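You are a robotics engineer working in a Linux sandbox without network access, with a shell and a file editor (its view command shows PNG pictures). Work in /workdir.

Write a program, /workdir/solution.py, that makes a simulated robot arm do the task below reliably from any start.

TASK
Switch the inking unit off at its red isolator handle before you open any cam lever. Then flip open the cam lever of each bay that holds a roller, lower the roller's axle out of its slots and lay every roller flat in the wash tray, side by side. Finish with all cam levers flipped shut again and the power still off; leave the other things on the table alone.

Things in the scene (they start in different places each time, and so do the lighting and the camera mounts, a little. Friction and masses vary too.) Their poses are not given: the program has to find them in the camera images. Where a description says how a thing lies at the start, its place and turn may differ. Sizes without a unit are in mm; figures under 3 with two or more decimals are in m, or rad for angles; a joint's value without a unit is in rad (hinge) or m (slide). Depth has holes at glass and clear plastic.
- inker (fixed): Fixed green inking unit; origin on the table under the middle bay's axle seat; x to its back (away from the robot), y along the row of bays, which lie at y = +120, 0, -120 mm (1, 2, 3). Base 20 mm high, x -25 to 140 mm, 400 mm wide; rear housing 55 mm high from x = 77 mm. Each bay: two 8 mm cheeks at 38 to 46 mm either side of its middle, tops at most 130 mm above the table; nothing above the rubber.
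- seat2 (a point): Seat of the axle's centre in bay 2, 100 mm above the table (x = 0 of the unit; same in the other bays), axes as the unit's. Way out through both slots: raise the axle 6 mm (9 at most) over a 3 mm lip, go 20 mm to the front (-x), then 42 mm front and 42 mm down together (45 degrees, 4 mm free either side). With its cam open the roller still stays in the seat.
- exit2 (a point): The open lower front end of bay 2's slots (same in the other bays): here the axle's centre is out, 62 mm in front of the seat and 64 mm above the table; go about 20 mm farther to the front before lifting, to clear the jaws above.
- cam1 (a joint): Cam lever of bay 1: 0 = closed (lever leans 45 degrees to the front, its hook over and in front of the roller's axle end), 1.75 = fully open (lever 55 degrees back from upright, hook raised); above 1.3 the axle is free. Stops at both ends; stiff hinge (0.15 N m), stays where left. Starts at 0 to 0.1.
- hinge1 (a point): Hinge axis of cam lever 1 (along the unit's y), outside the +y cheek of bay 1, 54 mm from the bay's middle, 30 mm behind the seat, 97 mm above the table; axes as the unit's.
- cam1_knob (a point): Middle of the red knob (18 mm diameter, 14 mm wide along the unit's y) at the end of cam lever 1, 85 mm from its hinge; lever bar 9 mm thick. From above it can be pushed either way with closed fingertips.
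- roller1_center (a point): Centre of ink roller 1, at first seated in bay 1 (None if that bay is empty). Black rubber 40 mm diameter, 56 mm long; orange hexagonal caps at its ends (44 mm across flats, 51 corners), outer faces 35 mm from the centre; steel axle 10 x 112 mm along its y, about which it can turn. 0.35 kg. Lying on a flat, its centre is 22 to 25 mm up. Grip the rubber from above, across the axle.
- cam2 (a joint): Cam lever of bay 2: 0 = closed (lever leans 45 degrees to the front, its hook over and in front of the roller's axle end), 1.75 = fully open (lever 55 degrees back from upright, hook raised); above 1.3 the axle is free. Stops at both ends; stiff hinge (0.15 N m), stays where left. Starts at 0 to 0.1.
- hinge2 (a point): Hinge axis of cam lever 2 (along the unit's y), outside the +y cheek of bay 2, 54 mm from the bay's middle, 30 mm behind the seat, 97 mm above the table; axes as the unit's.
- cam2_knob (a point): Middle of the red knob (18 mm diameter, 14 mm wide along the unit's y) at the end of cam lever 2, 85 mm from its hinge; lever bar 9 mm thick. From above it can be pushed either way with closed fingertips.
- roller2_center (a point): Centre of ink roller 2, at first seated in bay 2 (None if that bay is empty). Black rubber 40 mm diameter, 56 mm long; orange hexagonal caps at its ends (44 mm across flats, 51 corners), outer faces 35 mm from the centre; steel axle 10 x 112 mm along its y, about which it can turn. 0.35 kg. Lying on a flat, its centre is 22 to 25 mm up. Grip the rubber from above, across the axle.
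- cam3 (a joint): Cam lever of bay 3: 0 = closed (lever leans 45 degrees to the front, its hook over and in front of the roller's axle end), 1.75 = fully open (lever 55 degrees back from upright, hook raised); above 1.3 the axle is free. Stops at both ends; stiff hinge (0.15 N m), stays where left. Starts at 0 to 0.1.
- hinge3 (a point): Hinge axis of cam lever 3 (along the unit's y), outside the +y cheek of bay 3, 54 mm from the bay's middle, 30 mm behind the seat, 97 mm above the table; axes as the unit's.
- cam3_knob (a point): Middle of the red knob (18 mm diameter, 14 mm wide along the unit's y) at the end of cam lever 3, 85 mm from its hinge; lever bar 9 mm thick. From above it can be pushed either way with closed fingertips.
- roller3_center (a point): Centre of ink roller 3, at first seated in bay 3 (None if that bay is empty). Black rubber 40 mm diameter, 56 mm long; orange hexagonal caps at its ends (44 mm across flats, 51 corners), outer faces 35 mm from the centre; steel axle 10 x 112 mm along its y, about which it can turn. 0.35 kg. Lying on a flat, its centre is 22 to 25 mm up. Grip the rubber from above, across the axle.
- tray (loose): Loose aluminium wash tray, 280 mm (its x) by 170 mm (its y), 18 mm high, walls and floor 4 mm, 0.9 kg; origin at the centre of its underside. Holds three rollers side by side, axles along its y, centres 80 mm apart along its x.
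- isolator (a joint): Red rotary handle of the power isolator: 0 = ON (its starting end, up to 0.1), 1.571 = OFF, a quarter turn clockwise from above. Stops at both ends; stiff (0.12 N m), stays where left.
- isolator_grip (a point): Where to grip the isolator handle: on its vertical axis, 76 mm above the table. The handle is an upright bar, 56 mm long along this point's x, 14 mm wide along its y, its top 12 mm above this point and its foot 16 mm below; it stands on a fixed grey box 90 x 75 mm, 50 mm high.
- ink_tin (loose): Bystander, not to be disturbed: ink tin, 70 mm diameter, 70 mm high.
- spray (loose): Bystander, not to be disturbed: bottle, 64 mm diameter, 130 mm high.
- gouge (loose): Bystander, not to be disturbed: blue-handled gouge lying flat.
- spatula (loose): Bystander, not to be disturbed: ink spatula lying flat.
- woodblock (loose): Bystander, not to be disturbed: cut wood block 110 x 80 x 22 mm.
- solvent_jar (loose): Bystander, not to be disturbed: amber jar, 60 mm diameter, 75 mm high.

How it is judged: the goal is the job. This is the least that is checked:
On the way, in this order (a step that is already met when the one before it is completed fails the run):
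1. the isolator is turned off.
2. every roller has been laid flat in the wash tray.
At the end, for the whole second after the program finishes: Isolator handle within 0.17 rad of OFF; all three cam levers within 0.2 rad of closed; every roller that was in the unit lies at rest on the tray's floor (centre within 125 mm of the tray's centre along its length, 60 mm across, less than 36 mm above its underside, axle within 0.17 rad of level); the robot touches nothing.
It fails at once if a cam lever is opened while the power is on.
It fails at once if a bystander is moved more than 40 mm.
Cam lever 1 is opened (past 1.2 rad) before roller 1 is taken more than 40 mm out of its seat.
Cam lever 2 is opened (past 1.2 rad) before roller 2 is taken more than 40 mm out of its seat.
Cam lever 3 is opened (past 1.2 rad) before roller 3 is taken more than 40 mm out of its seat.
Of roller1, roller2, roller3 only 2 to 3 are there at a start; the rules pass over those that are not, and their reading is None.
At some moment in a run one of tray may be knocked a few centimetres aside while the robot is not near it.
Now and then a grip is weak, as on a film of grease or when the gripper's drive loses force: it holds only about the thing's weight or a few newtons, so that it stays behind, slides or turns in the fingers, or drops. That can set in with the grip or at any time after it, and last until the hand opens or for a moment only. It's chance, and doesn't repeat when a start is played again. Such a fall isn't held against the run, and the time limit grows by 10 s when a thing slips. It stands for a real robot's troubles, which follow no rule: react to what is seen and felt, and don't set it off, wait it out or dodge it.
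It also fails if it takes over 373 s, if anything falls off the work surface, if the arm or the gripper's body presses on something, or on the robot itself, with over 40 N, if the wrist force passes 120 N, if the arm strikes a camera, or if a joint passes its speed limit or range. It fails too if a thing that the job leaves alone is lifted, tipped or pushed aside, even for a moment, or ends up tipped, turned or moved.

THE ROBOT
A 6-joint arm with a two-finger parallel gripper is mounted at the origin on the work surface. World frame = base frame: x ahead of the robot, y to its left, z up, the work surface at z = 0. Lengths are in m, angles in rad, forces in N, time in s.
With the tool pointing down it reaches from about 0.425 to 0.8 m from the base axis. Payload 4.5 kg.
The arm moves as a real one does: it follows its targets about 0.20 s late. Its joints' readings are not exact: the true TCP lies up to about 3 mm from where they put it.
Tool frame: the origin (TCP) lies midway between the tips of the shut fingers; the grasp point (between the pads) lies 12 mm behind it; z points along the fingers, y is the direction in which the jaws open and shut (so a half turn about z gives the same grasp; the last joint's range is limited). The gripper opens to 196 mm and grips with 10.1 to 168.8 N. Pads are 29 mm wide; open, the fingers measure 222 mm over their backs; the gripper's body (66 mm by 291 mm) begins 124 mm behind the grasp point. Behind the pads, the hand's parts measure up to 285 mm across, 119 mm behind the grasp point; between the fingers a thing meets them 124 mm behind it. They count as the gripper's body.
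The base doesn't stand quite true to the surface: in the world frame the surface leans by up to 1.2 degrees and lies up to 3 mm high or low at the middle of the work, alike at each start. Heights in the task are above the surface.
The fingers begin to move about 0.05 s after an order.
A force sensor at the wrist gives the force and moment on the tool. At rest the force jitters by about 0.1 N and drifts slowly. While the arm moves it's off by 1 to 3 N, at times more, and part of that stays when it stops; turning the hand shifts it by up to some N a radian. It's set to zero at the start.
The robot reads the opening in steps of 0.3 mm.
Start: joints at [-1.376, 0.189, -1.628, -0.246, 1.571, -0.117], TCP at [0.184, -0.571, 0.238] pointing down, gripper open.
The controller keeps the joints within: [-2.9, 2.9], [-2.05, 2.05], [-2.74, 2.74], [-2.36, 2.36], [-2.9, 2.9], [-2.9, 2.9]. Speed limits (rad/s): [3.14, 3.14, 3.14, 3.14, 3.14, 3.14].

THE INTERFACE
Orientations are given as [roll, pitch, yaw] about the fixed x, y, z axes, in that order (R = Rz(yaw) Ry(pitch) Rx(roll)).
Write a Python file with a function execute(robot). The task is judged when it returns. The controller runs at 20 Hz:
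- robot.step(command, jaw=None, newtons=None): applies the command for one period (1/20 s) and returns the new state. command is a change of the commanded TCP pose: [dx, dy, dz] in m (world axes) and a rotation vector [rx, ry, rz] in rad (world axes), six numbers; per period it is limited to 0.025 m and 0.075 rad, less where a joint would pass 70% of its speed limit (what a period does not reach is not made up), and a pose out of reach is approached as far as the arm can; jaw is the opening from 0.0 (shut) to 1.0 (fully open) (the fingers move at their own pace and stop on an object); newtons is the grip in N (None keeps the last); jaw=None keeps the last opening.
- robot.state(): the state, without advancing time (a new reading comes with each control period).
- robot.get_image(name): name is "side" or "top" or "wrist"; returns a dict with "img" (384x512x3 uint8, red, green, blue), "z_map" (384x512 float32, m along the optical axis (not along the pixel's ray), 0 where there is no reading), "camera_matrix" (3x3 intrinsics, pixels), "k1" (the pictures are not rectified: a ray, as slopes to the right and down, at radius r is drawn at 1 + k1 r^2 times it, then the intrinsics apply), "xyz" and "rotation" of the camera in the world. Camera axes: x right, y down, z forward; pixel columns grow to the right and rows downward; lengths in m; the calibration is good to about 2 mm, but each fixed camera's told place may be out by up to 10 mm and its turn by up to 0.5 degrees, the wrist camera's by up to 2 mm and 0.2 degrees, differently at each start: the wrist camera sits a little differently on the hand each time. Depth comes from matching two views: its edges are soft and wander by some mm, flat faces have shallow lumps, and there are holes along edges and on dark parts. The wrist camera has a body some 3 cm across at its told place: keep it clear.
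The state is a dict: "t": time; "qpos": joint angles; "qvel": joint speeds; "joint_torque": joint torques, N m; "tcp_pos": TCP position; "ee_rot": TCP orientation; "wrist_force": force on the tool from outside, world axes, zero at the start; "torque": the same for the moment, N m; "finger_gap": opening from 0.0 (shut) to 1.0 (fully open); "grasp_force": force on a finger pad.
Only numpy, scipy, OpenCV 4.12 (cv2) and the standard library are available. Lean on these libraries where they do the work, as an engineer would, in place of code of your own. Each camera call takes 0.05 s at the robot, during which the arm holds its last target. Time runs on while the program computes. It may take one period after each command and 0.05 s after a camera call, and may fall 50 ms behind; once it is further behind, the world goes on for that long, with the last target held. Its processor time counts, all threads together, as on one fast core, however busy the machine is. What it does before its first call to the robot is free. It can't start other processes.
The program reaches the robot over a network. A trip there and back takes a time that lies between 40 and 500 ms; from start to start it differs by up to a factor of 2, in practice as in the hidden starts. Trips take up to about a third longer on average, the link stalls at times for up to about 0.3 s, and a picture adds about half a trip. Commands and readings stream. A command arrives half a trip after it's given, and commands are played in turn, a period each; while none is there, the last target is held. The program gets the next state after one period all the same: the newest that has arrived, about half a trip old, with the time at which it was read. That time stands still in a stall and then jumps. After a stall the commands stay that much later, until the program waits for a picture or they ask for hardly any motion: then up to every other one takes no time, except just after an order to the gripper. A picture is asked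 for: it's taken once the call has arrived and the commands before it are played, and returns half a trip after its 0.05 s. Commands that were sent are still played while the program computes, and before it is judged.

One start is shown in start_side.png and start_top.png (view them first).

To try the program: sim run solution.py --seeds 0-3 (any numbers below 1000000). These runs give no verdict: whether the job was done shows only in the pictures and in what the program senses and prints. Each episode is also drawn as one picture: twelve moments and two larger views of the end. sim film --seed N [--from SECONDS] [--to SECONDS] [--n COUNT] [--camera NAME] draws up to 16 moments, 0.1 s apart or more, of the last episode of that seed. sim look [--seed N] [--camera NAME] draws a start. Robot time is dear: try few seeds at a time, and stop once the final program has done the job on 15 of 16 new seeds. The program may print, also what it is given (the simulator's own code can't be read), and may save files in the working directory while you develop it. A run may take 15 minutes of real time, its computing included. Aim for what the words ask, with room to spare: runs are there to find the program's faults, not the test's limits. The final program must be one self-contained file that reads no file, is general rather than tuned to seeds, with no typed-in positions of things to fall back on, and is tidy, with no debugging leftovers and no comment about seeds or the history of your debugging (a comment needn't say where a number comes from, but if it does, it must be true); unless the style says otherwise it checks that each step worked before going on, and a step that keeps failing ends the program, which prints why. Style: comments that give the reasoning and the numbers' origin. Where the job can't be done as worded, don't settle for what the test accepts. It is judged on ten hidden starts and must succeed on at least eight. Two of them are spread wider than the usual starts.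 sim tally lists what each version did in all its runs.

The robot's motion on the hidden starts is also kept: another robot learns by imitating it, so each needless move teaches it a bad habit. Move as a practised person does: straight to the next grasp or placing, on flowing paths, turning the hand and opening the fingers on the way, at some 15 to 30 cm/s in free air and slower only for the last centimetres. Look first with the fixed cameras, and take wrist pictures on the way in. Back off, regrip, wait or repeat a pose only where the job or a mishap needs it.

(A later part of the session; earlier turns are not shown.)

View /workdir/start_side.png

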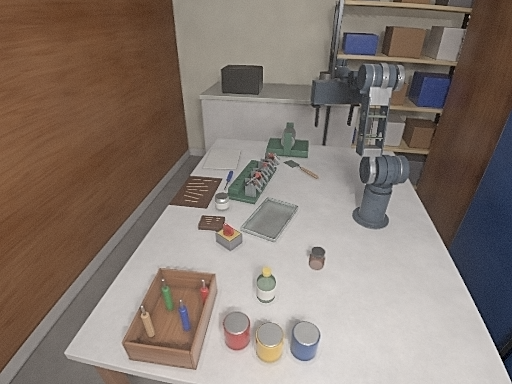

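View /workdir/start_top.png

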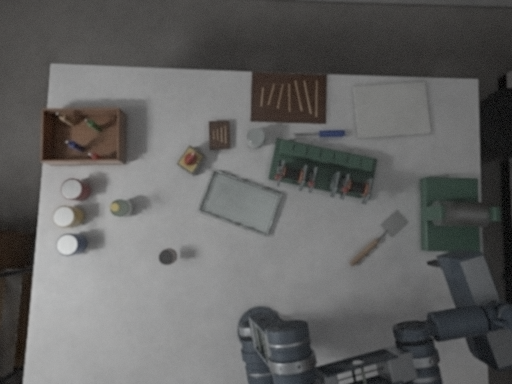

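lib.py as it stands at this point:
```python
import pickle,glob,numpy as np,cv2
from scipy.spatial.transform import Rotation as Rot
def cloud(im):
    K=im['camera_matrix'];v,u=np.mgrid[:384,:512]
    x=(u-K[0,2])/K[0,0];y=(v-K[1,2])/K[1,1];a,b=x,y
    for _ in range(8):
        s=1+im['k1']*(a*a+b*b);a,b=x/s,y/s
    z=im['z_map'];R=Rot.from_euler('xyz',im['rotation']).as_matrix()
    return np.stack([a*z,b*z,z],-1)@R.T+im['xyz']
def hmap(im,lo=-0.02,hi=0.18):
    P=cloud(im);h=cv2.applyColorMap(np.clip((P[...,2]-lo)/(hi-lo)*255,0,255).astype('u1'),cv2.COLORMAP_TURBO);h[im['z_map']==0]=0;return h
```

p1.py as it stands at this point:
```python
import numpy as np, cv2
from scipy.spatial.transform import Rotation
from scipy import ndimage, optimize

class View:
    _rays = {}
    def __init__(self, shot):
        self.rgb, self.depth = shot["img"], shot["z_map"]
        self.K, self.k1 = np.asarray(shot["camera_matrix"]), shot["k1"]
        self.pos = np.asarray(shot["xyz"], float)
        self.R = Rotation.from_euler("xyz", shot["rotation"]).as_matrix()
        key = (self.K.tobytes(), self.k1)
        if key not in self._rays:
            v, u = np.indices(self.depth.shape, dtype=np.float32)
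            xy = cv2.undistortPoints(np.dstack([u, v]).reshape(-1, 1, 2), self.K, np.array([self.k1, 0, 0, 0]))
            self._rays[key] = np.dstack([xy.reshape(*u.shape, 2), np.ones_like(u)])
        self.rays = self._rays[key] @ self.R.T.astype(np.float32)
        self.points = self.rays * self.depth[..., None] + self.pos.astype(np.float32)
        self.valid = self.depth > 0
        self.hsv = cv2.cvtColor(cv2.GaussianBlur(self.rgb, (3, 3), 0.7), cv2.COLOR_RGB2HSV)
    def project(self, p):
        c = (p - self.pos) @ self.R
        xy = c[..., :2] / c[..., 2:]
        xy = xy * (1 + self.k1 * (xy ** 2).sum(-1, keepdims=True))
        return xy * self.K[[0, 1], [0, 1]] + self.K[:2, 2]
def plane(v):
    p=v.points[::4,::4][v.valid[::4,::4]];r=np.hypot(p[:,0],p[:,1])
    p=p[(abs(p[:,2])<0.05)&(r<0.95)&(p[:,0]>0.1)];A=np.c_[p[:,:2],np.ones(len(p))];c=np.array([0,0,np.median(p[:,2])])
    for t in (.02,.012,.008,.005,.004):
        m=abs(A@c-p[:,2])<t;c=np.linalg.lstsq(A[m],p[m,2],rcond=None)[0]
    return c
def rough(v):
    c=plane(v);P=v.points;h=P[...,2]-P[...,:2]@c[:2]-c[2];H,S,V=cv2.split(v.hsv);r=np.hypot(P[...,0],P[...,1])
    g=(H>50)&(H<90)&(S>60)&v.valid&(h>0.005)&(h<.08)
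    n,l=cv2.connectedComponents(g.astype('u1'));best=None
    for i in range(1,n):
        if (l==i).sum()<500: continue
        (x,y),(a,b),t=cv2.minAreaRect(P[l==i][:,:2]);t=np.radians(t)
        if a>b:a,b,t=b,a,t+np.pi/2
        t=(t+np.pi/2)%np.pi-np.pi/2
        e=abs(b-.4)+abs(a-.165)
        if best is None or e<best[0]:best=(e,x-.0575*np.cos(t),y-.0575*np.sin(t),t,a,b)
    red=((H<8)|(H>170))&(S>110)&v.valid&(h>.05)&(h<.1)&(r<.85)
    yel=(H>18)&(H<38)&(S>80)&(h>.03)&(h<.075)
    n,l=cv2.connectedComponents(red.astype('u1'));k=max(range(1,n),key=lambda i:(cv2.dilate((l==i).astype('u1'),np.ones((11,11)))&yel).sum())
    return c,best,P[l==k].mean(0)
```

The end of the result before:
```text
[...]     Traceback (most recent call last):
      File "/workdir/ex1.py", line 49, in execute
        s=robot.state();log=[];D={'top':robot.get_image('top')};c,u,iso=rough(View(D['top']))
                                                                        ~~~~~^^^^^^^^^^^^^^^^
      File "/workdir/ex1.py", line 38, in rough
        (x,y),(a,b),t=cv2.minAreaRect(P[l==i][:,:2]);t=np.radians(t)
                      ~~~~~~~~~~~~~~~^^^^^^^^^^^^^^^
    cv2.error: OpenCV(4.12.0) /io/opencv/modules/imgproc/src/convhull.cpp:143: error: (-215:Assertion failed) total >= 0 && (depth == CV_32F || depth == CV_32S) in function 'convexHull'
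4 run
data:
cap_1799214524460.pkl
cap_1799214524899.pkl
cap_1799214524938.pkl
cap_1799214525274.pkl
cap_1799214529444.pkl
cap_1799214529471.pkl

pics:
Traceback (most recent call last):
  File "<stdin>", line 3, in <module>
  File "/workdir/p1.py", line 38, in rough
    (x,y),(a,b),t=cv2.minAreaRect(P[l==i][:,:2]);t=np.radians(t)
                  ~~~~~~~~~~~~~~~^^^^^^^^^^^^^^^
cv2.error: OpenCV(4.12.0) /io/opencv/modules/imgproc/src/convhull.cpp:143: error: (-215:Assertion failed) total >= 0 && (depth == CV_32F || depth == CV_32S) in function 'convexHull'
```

```bash
cd /workdir; sed -i 's/P\[l==i\]\[:,:2\])/P[l==i][:,:2].astype("f4"))/' p1.py ex1.py
python - <<'E' && sim run ex1.py --seeds 0-3; ls data pics
from lib import *;from p1 import *
for f in sorted(glob.glob('data/cap*')):
    d=pickle.load(open(f,'rb'));v=View(d['top']);print(d['top']['xyz'].round(3),*[np.round(x,3) for x in rough(v)])
E
```

```text
[0.379 0.046 1.598] [-0.013  0.019  0.005] [ 0.107  0.522 -0.058  0.105  0.085  0.373] [0.416 0.513 0.084]
[0.401 0.034 1.579] [-0.01   0.013  0.013] [ 0.059  0.492 -0.302 -0.212  0.129  0.378] [0.409 0.47  0.093]
[0.406 0.044 1.607] [-0.01   0.006  0.006] [ 0.094  0.52  -0.198  0.28   0.091  0.38 ] [0.418 0.4   0.077]
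[0.394 0.061 1.607] [-0.005  0.012  0.013] [ 0.057  0.534 -0.175 -0.232  0.138  0.371] [0.524 0.399 0.089]
[0.38  0.032 1.599] [-0.013  0.011 -0.001] [ 0.103  0.484 -0.303 -0.116  0.087  0.375] [0.408 0.466 0.069]
[0.391 0.056 1.588] [-0.009  0.012  0.006] [ 0.041  0.555 -0.272 -0.04   0.141  0.382] [0.536 0.359 0.077]
seed 0: ran (17.18 s)
  peaks (forces smoothed over 0.04 s; joint_speed as a share of its limit): {'wrist_N': 1.89, 'joint_speed': 0.26}
seed 1: ran (16.46 s)
  peaks (forces smoothed over 0.04 s; joint_speed as a share of its limit): {'wrist_N': 1.93, 'joint_speed': 0.22}
seed 2: ran (16.55 s)
  peaks (forces smoothed over 0.04 s; joint_speed as a share of its limit): {'wrist_N': 1.88, 'joint_speed': 0.25}
seed 3: ran (15.97 s)
  peaks (forces smoothed over 0.04 s; joint_speed as a share of its limit): {'wrist_N': 1.84, 'joint_speed': 0.2}
seed 0 drawn, picture: /workdir/pics/film_14_0.png
seed 1 drawn, picture: /workdir/pics/film_14_1.png
seed 2 drawn, picture: /workdir/pics/film_14_2.png
seed 3 drawn, picture: /workdir/pics/film_14_3.png
4 run
data:
cap_1799214524460.pkl
cap_1799214524899.pkl
cap_1799214524938.pkl
cap_1799214525274.pkl
cap_1799214529444.pkl
cap_1799214529471.pkl
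ex_37859.pkl
ex_39364.pkl
ex_40082.pkl
ex_40620.pkl

pics:
film_14_0.png
film_14_1.png
film_14_2.png
film_14_3.png
```

```bash
cd /workdir; python - <<'E'
from lib import *
D=[pickle.load(open(f,'rb')) for f in sorted(glob.glob('data/ex*'))]
cv2.imwrite('a.png',np.vstack([np.hstack([d[n]['img'][:290,:,::-1] for n in ('u0','t','i','u1')]) for d in D]))
cv2.imwrite('b.png',np.vstack([np.hstack([hmap(d[n])[:290] for n in ('u0','t','i','u1')]) for d in D]))
cv2.imwrite('c.png',np.vstack([cv2.resize(d['u2']['img'][:290,:,::-1],None,fx=3,fy=3,interpolation=cv2.INTER_CUBIC) for d in D[:2]]))
L=D[0]['log']
for c,s in L[40:120:4]:print(round(s['t'],2),c.round(4),s['tcp_pos'].round(4),s['wrist_force'].round(1),round(s['finger_gap'],3))
print([round(s['finger_gap'],2) for c,s in L[:30]])
E
```

View /workdir/a.png

View /workdir/b.png

View /workdir/c.png

View /workdir/pics/film_14_0.png

```text
2.23 [ 0.3785 -0.242   0.2567 -1.3801] [ 0.3315 -0.3246  0.2531] [ 2.5  0.9 -0.6] 0.35
2.44 [ 0.4058 -0.1958  0.2594 -1.3972] [ 0.3619 -0.2733  0.256 ] [-1.1 -1.2  0.2] 0.35
2.63 [ 0.4315 -0.1523  0.2618 -1.4132] [ 0.388  -0.228   0.2577] [0.3 0.3 0.6] 0.35
2.84 [ 0.4548 -0.1128  0.2641 -1.4277] [ 0.4155 -0.181   0.2612] [ 0.6 -0.4  0.1] 0.35
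3.03 [ 0.4752 -0.0783  0.266  -1.4404] [ 0.4391 -0.1407  0.2635] [ 0.4 -0.6 -0.2] 0.35
3.23 [ 0.492  -0.0499  0.2676 -1.4509] [ 0.4612 -0.1027  0.2657] [ 0.7  0.7 -1.5] 0.35
3.44 [ 0.5047 -0.0284  0.2688 -1.4588] [ 0.4808 -0.0689  0.2675] [ 0.5 -0.3  1.8] 0.35
3.64 [ 0.5129 -0.0145  0.2696 -1.4639] [ 0.4959 -0.0428  0.269 ] [ 0.7 -0.  -1.7] 0.35
3.83 [ 0.5165 -0.0084  0.27   -1.4662] [ 0.5065 -0.0254  0.2699] [ 0.2  0.1 -0.4] 0.35
4.29 [ 0.5167 -0.0082  0.27   -1.4663] [ 0.5164 -0.0089  0.2704] [-0.2 -0.   0. ] 0.35
4.49 [ 0.5167 -0.0082  0.27   -1.4663] [ 0.5166 -0.0084  0.2704] [-0.4 -0.  -0.1] 0.35
4.69 [ 0.5167 -0.0082  0.27   -1.4663] [ 0.5167 -0.0083  0.2704] [-0.4 -0.3 -0.1] 0.35
5.15 [ 0.5163 -0.0058  0.2698 -1.4642] [ 0.5167 -0.0083  0.2704] [-0.4 -0.2  0. ] 0.35
5.35 [ 0.5135  0.013   0.268  -1.4484] [ 0.5167 -0.0078  0.2704] [-0.5 -1.1 -0. ] 0.35
5.56 [ 0.5081  0.0482  0.2646 -1.4187] [0.5152 0.0017 0.2689] [ 1.4 -1.4  0.4] 0.35
5.75 [ 0.5009  0.0957  0.2601 -1.3787] [0.5119 0.0255 0.267 ] [-0.   1.1 -0.6] 0.35
5.96 [ 0.4927  0.1497  0.255  -1.3331] [0.506  0.0664 0.2632] [-1.2 -1.  -1.3] 0.35
6.16 [ 0.4845  0.2036  0.2499 -1.2876] [0.4988 0.1158 0.2596] [ 1.3  0.4 -0.6] 0.35
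6.35 [ 0.4773  0.2511  0.2454 -1.2476] [0.4904 0.1669 0.2539] [-1.   0.1 -1. ] 0.35
6.56 [ 0.4719  0.2863  0.242  -1.2178] [0.4822 0.2201 0.2489] [-0.7  1.5  0.6] 0.35
[1.0, 1.0, 1.0, 1.0, 0.95, 0.92, 0.86, 0.79, 0.75, 0.68, 0.63, 0.57, 0.51, 0.46, 0.4, 0.37, 0.36, 0.35, 0.35, 0.35, 0.35, 0.35, 0.35, 0.35, 0.35, 0.35, 0.35, 0.35, 0.35, 0.35]
```

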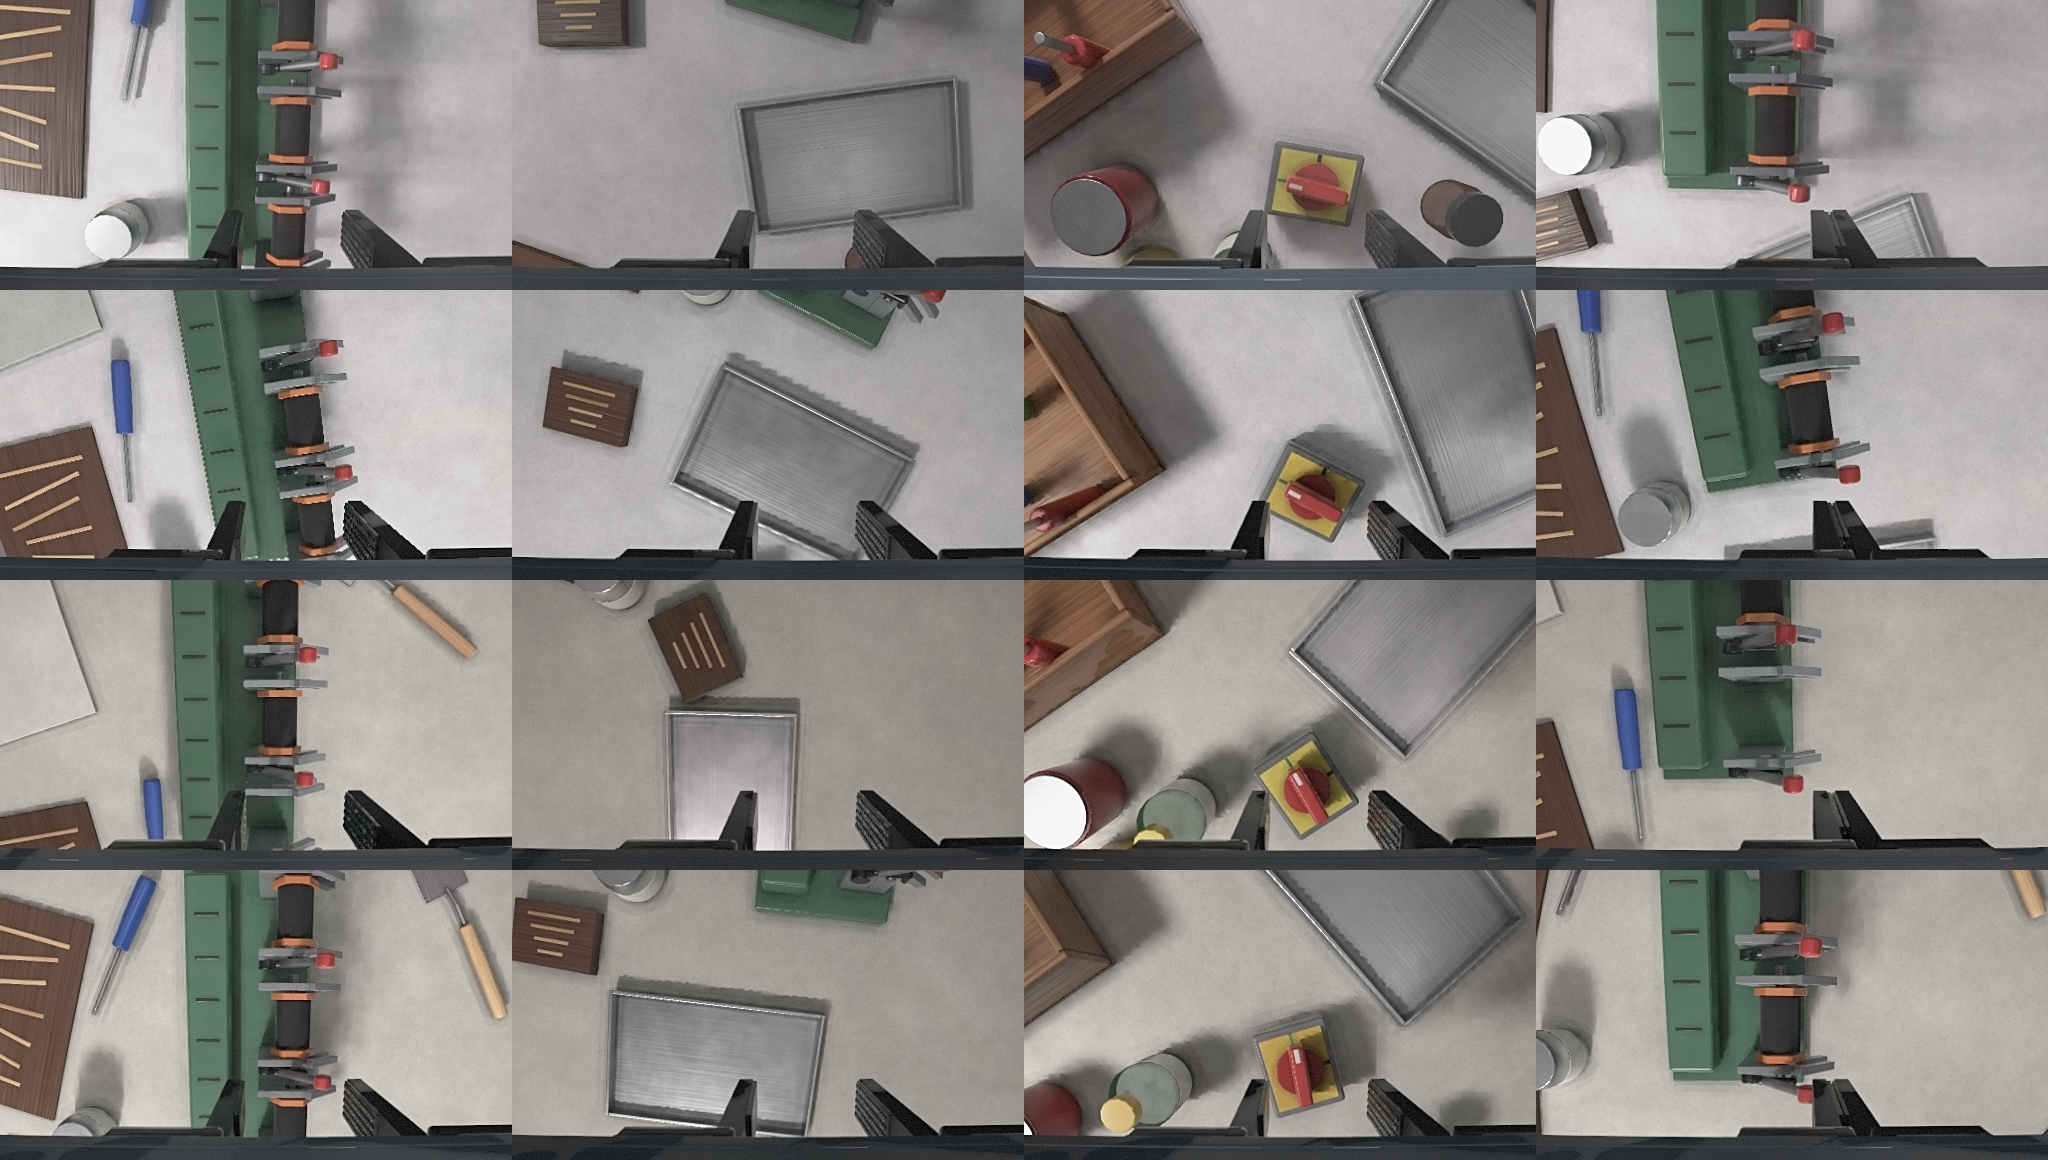

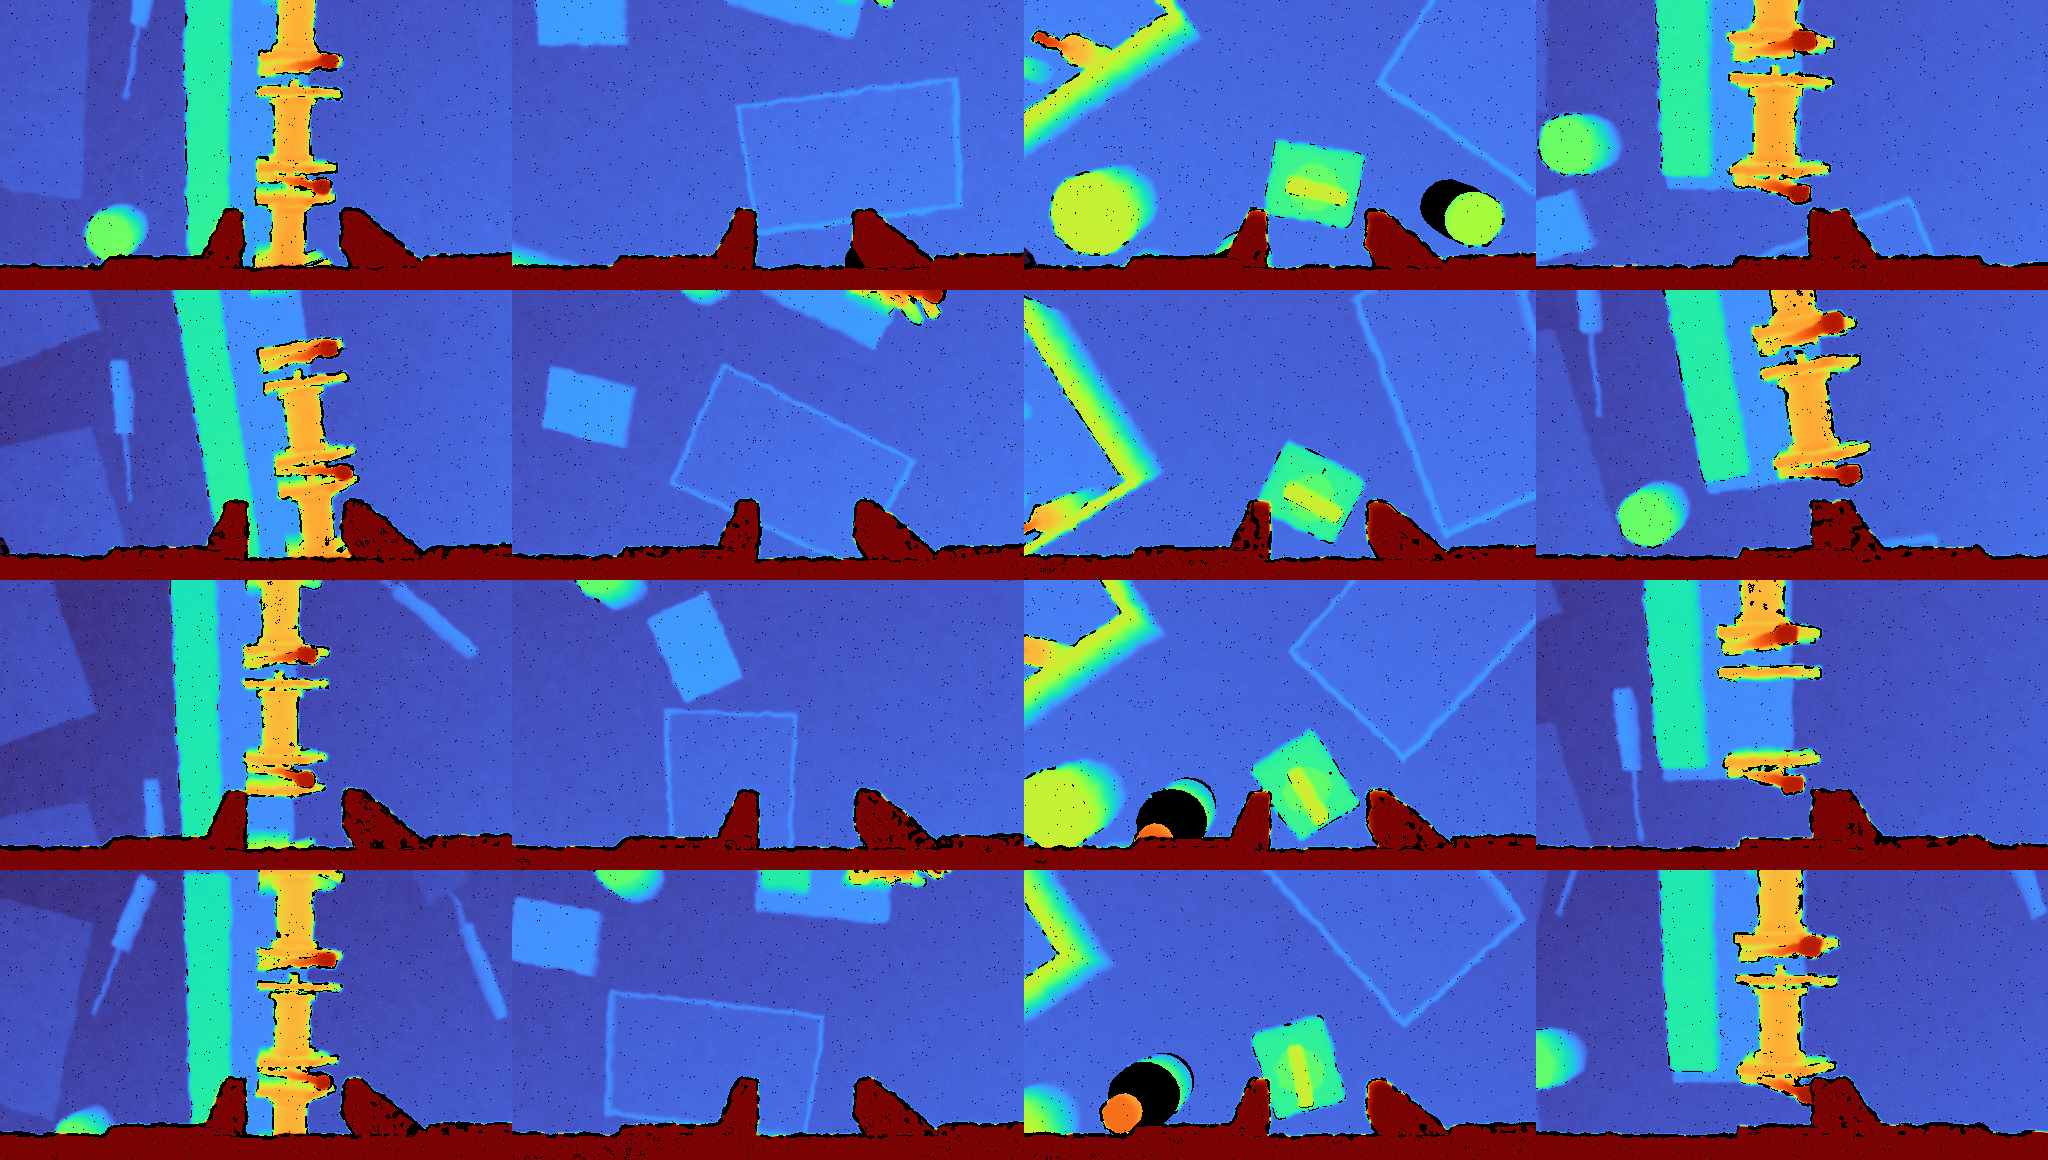

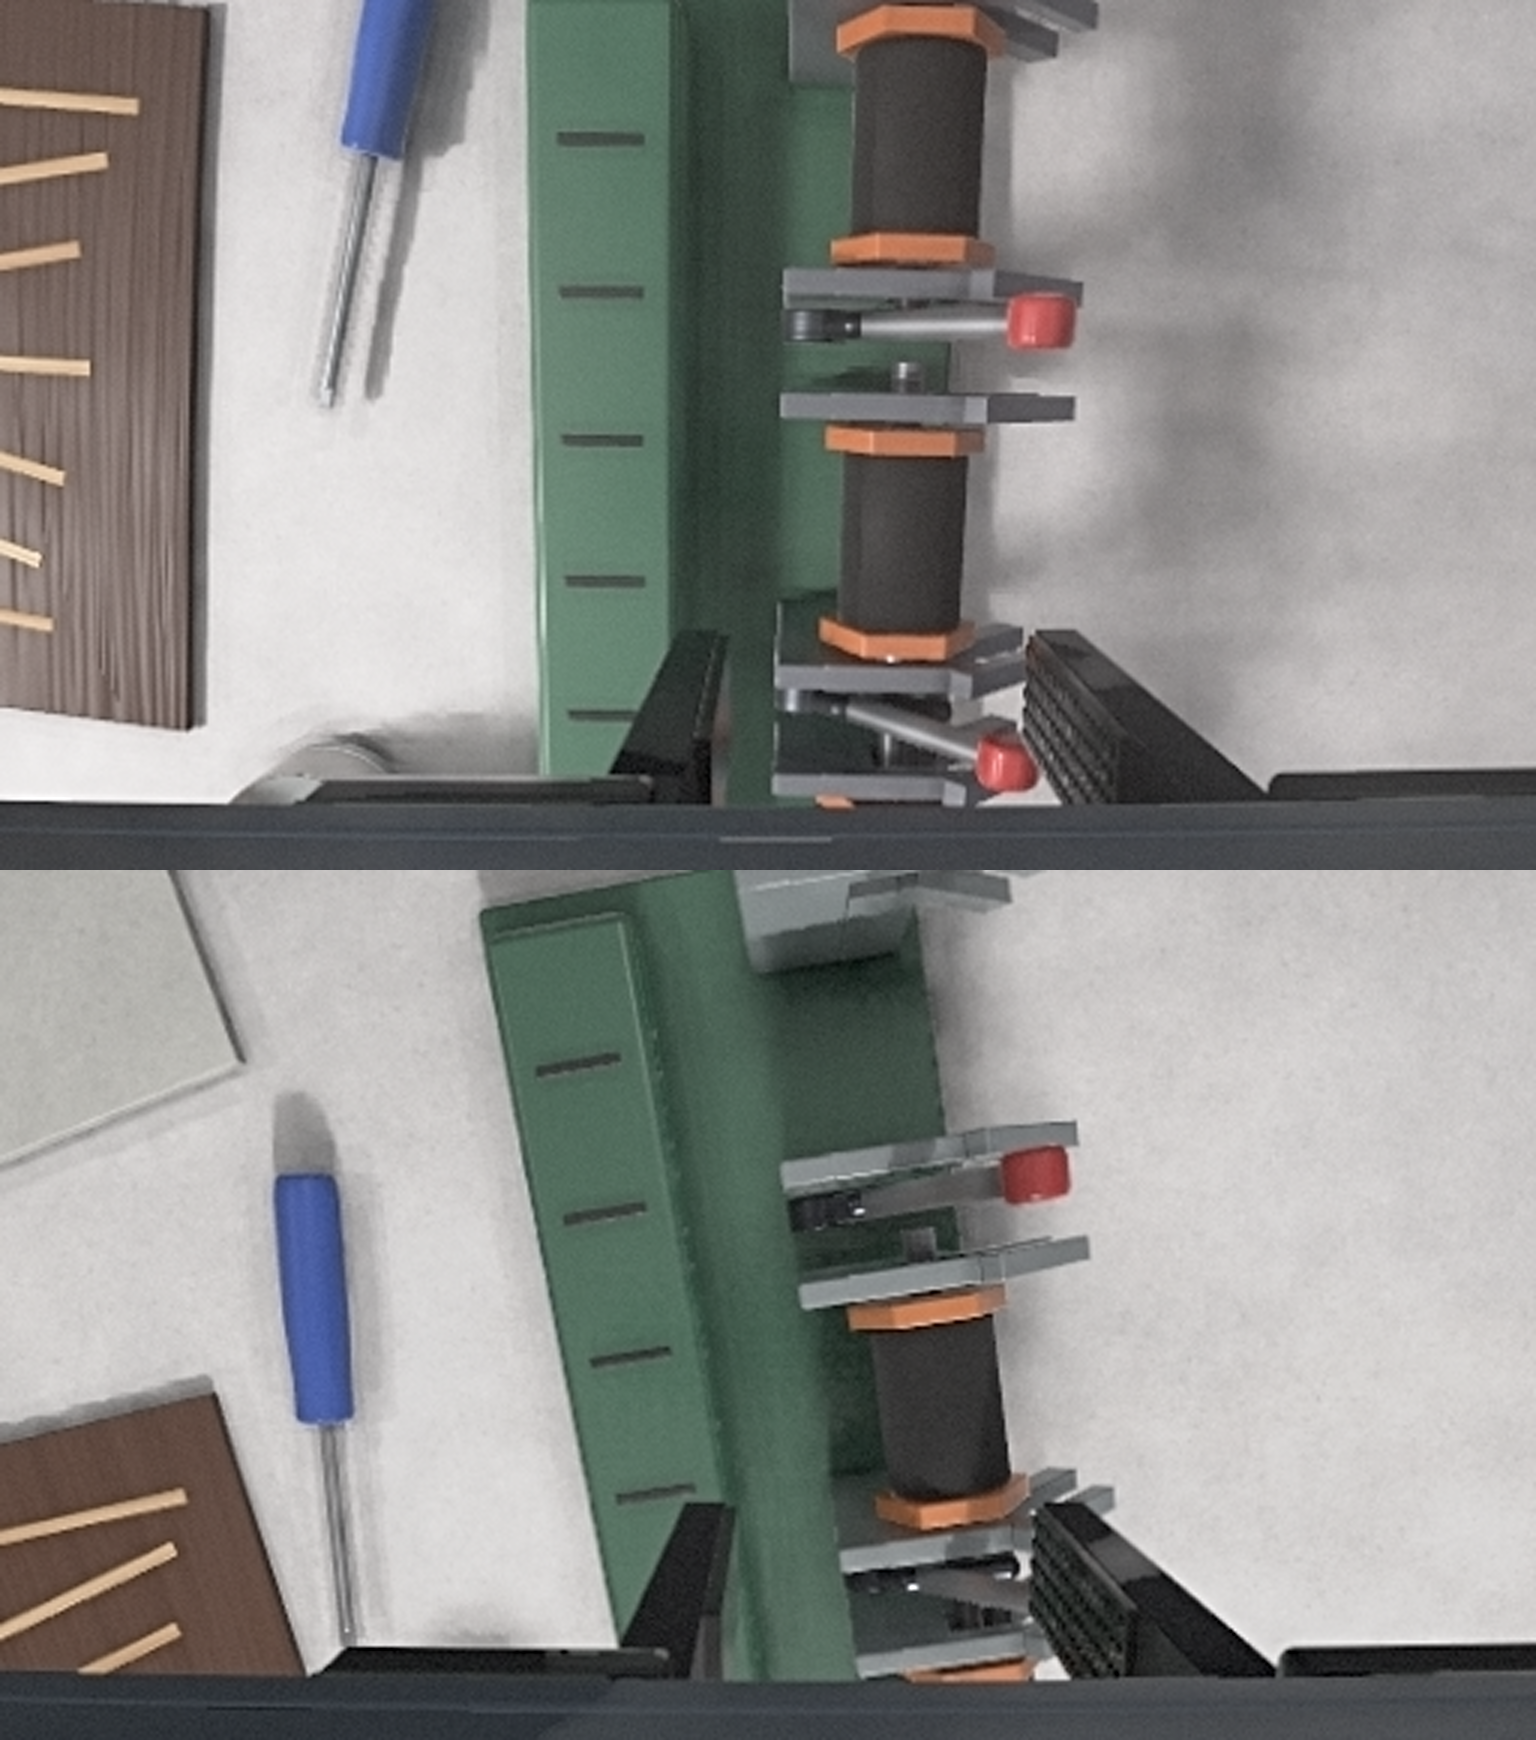

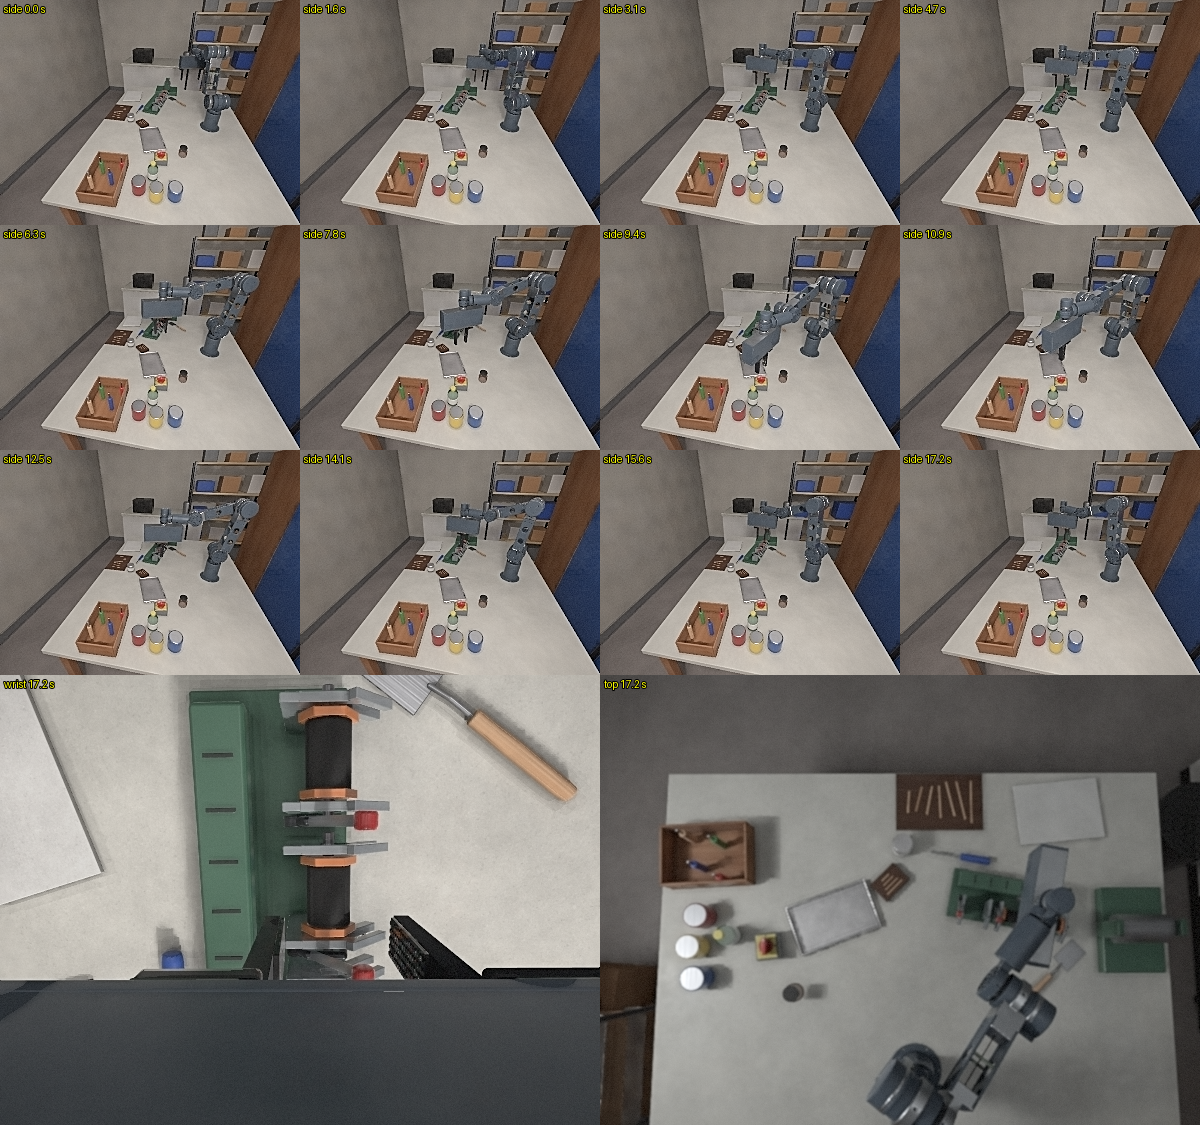

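```bash
cd /workdir; python - <<'E'
from lib import *;from p1 import *
np.set_printoptions(suppress=True,precision=4,linewidth=160)
D=[pickle.load(open(f,'rb')) for f in sorted(glob.glob('data/ex*'))]
Q=np.array([s['qpos'] for d in D for c,s in d['log']]);P=np.array([s['tcp_pos'] for d in D for c,s in d['log']])
print(Q.min(0),Q.max(0))
r=P[:,0]*np.cos(Q[:,0])+P[:,1]*np.sin(Q[:,0]);l=-P[:,0]*np.sin(Q[:,0])+P[:,1]*np.cos(Q[:,0]);print(l.mean(),l.std())
a=Q[:,1];b=Q[:,1]-Q[:,2];c=b+Q[:,3]
A=np.stack([np.exp(-1j*a),np.exp(-1j*b),np.exp(-1j*c),np.ones_like(a)],1);k=np.linalg.lstsq(A,r+1j*P[:,2],rcond=None)[0];print(k,abs(A@k-r-1j*P[:,2]).std())
for z in (.012,.05,.1,.2,.3):
  o=[]
  for rr in (.15,.2,.25,.3,.35,.42,.8,.85,.9):
    f=lambda q:(lambda e:[e.real,e.imag])(k[0]*np.exp(-1j*q[0])+k[1]*np.exp(-1j*(q[0]-q[1]))+k[2]*-1j+k[3]-rr-1j*z)
    s=optimize.least_squares(f,[.5,-1.6]);q=s.x;o.append('%.2f:%.2f,%.2f,%.2f%s'%(rr,q[0],q[1],1.571-q[0]+q[1],'!' if s.cost>1e-8 else ''))
  print(z,*o)
for d in D:
  for n in ('u0','u0b','t','i','u1','u2'):
    v=View(d[n]);c=plane(v);H,S,V=cv2.split(v.hsv);m=((H<6)|(H>172))&(S>120)&v.valid&(v.points[...,2]>.13)
    N,l=cv2.connectedComponents(m.astype('u1'))
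    print(n,c,round(c@[.55,0,1],4),[np.median(v.points[l==i],0) for i in range(1,N) if (l==i).sum()>60])
  v=View(d['u2']);H,S,V=cv2.split(v.hsv)
  for nm,m in dict(orange=(H>5)&(H<20)&(S>90)&(v.points[...,2]>.09)&(v.points[...,2]<.14),red=((H<6)|(H>172))&(S>90),green=(H>50)&(H<90)&(S>50)).items():print(nm,np.percentile(v.hsv[m],[5,50,95],axis=0).T.tolist())
cv2.imwrite('c.png',np.vstack([np.hstack([cv2.resize(d['i']['img'][130:270,220:360,::-1],None,fx=3,fy=3,interpolation=cv2.INTER_CUBIC) for d in D]),np.hstack([cv2.resize(d['u1']['img'][130:270,220:360,::-1],None,fx=3,fy=3,interpolation=cv2.INTER_CUBIC) for d in D])]))
E
for s in 10 11 12 13 14 15 16 17 18 19 20 21; do sim look --seed $s --camera top; done
```

View /workdir/c.png

```text
[-1.376  -0.3006 -2.1747 -0.5113  1.5708 -0.117 ] [ 0.7833  0.411  -1.4745 -0.1596  1.5708  1.6736]
0.07006199262352636 4.585280258855312e-06
[-0.    +0.3739j  0.    +0.3106j  0.3176+0.2245j  0.    +0.2644j] 3.497110339106126e-11
0.012 0.15:-1.62,-2.92,0.27 0.20:-0.75,-3.06,-0.74 0.25:0.77,-3.23,-2.43 0.30:0.08,-2.92,-1.43 0.35:0.16,-2.77,-1.36 0.42:0.27,-2.56,-1.26 0.80:0.95,-1.13,-0.51 0.85:1.10,-0.82,-0.34 0.90:1.36,-0.26,-0.05
0.05 0.15:-1.52,-2.82,0.27 0.20:-1.04,-2.89,-0.28 0.25:-0.57,-2.89,-0.75 0.30:-0.26,-2.81,-0.98 0.35:-0.08,-2.70,-1.05 0.42:0.11,-2.51,-1.04 0.80:0.90,-1.10,-0.43 0.85:1.06,-0.78,-0.26 0.90:1.37,-0.12,0.09
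0.1 0.15:-1.42,-2.67,0.32 0.20:-1.11,-2.72,-0.04 0.25:-0.79,-2.72,-0.37 0.30:-0.51,-2.67,-0.59 0.35:-0.29,-2.58,-0.72 0.42:-0.06,-2.42,-0.79 0.80:0.85,-1.04,-0.31 0.85:1.02,-0.69,-0.14 0.90:1.35,0.00,0.22!
0.2 0.15:-1.25,-2.37,0.45 0.20:-1.06,-2.40,0.23 0.25:-0.87,-2.40,0.04 0.30:-0.67,-2.37,-0.13 0.35:-0.49,-2.31,-0.25 0.42:-0.26,-2.19,-0.36 0.80:0.79,-0.82,-0.03 0.85:1.03,-0.34,0.20 0.90:1.21,-0.00,0.36!
0.3 0.15:-1.08,-2.04,0.61 0.20:-0.95,-2.07,0.45 0.25:-0.81,-2.07,0.31 0.30:-0.66,-2.04,0.19 0.35:-0.51,-2.00,0.09 0.42:-0.31,-1.89,-0.01 0.80:0.87,-0.33,0.37 0.85:1.06,0.00,0.51! 0.90:1.09,0.00,0.48!
u0 [-0.0084  0.009   0.005 ] 0.0004 [array([ 0.4871, -0.1428,  0.1641], dtype=float32), array([ 0.4772, -0.0249,  0.1679], dtype=float32)]
u0b [-0.0084  0.0088  0.005 ] 0.0004 [array([ 0.4868, -0.1425,  0.1637], dtype=float32), array([ 0.4764, -0.0246,  0.1684], dtype=float32)]
t [-0.0172  0.0141  0.0087] -0.0007 []
i [-0.0138  0.0026  0.0113] 0.0037 []
u1 [-0.0136  0.0135  0.0067] -0.0008 [array([ 0.4761, -0.0238,  0.1668], dtype=float32), array([0.4664, 0.0931, 0.1703], dtype=float32)]
u2 [-0.0081  0.0109  0.0045] 0.0001 [array([ 0.4877, -0.1436,  0.1636], dtype=float32), array([ 0.4792, -0.0253,  0.1671], dtype=float32)]
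orange [[8.0, 9.0, 10.0], [97.0, 122.0, 141.0], [72.0, 172.0, 207.0]]
red [[0.0, 0.0, 179.0], [98.0, 126.0, 141.0], [116.0, 180.0, 224.69999999999993]]
green [[70.0, 72.0, 73.0], [51.0, 56.0, 63.0], [60.0, 117.0, 135.0]]
u0 [-0.0108  0.0182  0.0081] 0.0021 [array([ 0.4744, -0.2481,  0.1653], dtype=float32), array([ 0.4823, -0.1303,  0.1658], dtype=float32)]
u0b [-0.0106  0.0184  0.008 ] 0.0022 [array([ 0.4746, -0.2481,  0.1658], dtype=float32), array([ 0.4819, -0.1307,  0.1657], dtype=float32)]
t [-0.0178  0.0148  0.01  ] 0.0002 [array([ 0.4866, -0.0049,  0.1684], dtype=float32)]
i [-0.0176 -0.0012  0.0149] 0.0052 []
u1 [-0.0103  0.0154  0.0064] 0.0007 [array([ 0.4796, -0.1285,  0.1652], dtype=float32), array([ 0.4911, -0.0115,  0.1695], dtype=float32)]
u2 [-0.0124  0.0173  0.0082] 0.0014 [array([ 0.475 , -0.2491,  0.1649], dtype=float32)]
orange [[9.0, 10.0, 11.0], [97.0, 125.0, 148.0], [48.0, 137.0, 204.0]]
red [[0.0, 0.0, 1.0], [99.0, 138.0, 147.0], [98.1, 136.0, 157.0]]
green [[72.0, 73.0, 74.0], [52.0, 61.0, 73.0], [51.0, 99.0, 114.0]]
u0 [-0.0104  0.0146  0.0049] -0.0009 [array([ 0.4541, -0.3663,  0.1644], dtype=float32), array([ 0.4775, -0.2499,  0.1659], dtype=float32)]
u0b [-0.0104  0.0148  0.0048] -0.0009 [array([ 0.4542, -0.366 ,  0.164 ], dtype=float32), array([ 0.4778, -0.25  ,  0.1653], dtype=float32)]
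t [-0.0131  0.0158  0.0049] -0.0023 []
i [-0.0065  0.0036  0.0061] 0.0026 []
u1 [-0.0107  0.0135  0.0044] -0.0014 [array([ 0.4752, -0.2485,  0.1653], dtype=float32), array([ 0.4944, -0.132 ,  0.1637], dtype=float32)]
u2 [-0.0115  0.0135  0.005 ] -0.0013 [array([ 0.4548, -0.3666,  0.1646], dtype=float32), array([ 0.4784, -0.2538,  0.1658], dtype=float32)]
orange [[9.0, 10.0, 11.0], [99.0, 123.0, 148.0], [44.0, 132.5, 203.0]]
red [[0.0, 0.0, 2.0], [95.0, 137.0, 155.0], [99.0, 137.0, 164.0]]
green [[70.0, 71.0, 73.0], [52.0, 57.0, 65.0], [62.0, 108.0, 118.0]]
u0 [-0.0093  0.0151  0.0036] -0.0015 [array([ 0.4928, -0.2619,  0.1626], dtype=float32), array([ 0.459 , -0.1479,  0.1625], dtype=float32)]
u0b [-0.0091  0.0152  0.0035] -0.0015 [array([ 0.4929, -0.2617,  0.163 ], dtype=float32), array([ 0.4592, -0.1481,  0.1637], dtype=float32)]
t [-0.0142  0.0189  0.0045] -0.0034 []
i [-0.0081  0.0045  0.0051] 0.0007 []
u1 [-0.0136  0.0141  0.0047] -0.0028 [array([ 0.4565, -0.1483,  0.1638], dtype=float32), array([ 0.4274, -0.0337,  0.1667], dtype=float32)]
u2 [-0.0118  0.0169  0.0053] -0.0012 [array([ 0.4936, -0.2622,  0.1633], dtype=float32)]
orange [[9.0, 10.0, 11.0], [99.0, 127.0, 156.0], [46.0, 147.0, 217.0]]
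red [[0.0, 0.0, 2.0], [102.0, 141.0, 157.0], [120.0, 171.0, 197.34999999999997]]
green [[71.0, 72.0, 73.0], [53.0, 59.0, 65.0], [60.0, 125.0, 133.0]]
picture: /workdir/pics/look_1.png
picture: /workdir/pics/look_2.png
picture: /workdir/pics/look_3.png
picture: /workdir/pics/look_4.png
picture: /workdir/pics/look_5.png
picture: /workdir/pics/look_6.png
picture: /workdir/pics/look_7.png
picture: /workdir/pics/look_8.png
picture: /workdir/pics/look_9.png
picture: /workdir/pics/look_10.png
picture: /workdir/pics/look_11.png
picture: /workdir/pics/look_12.png
```

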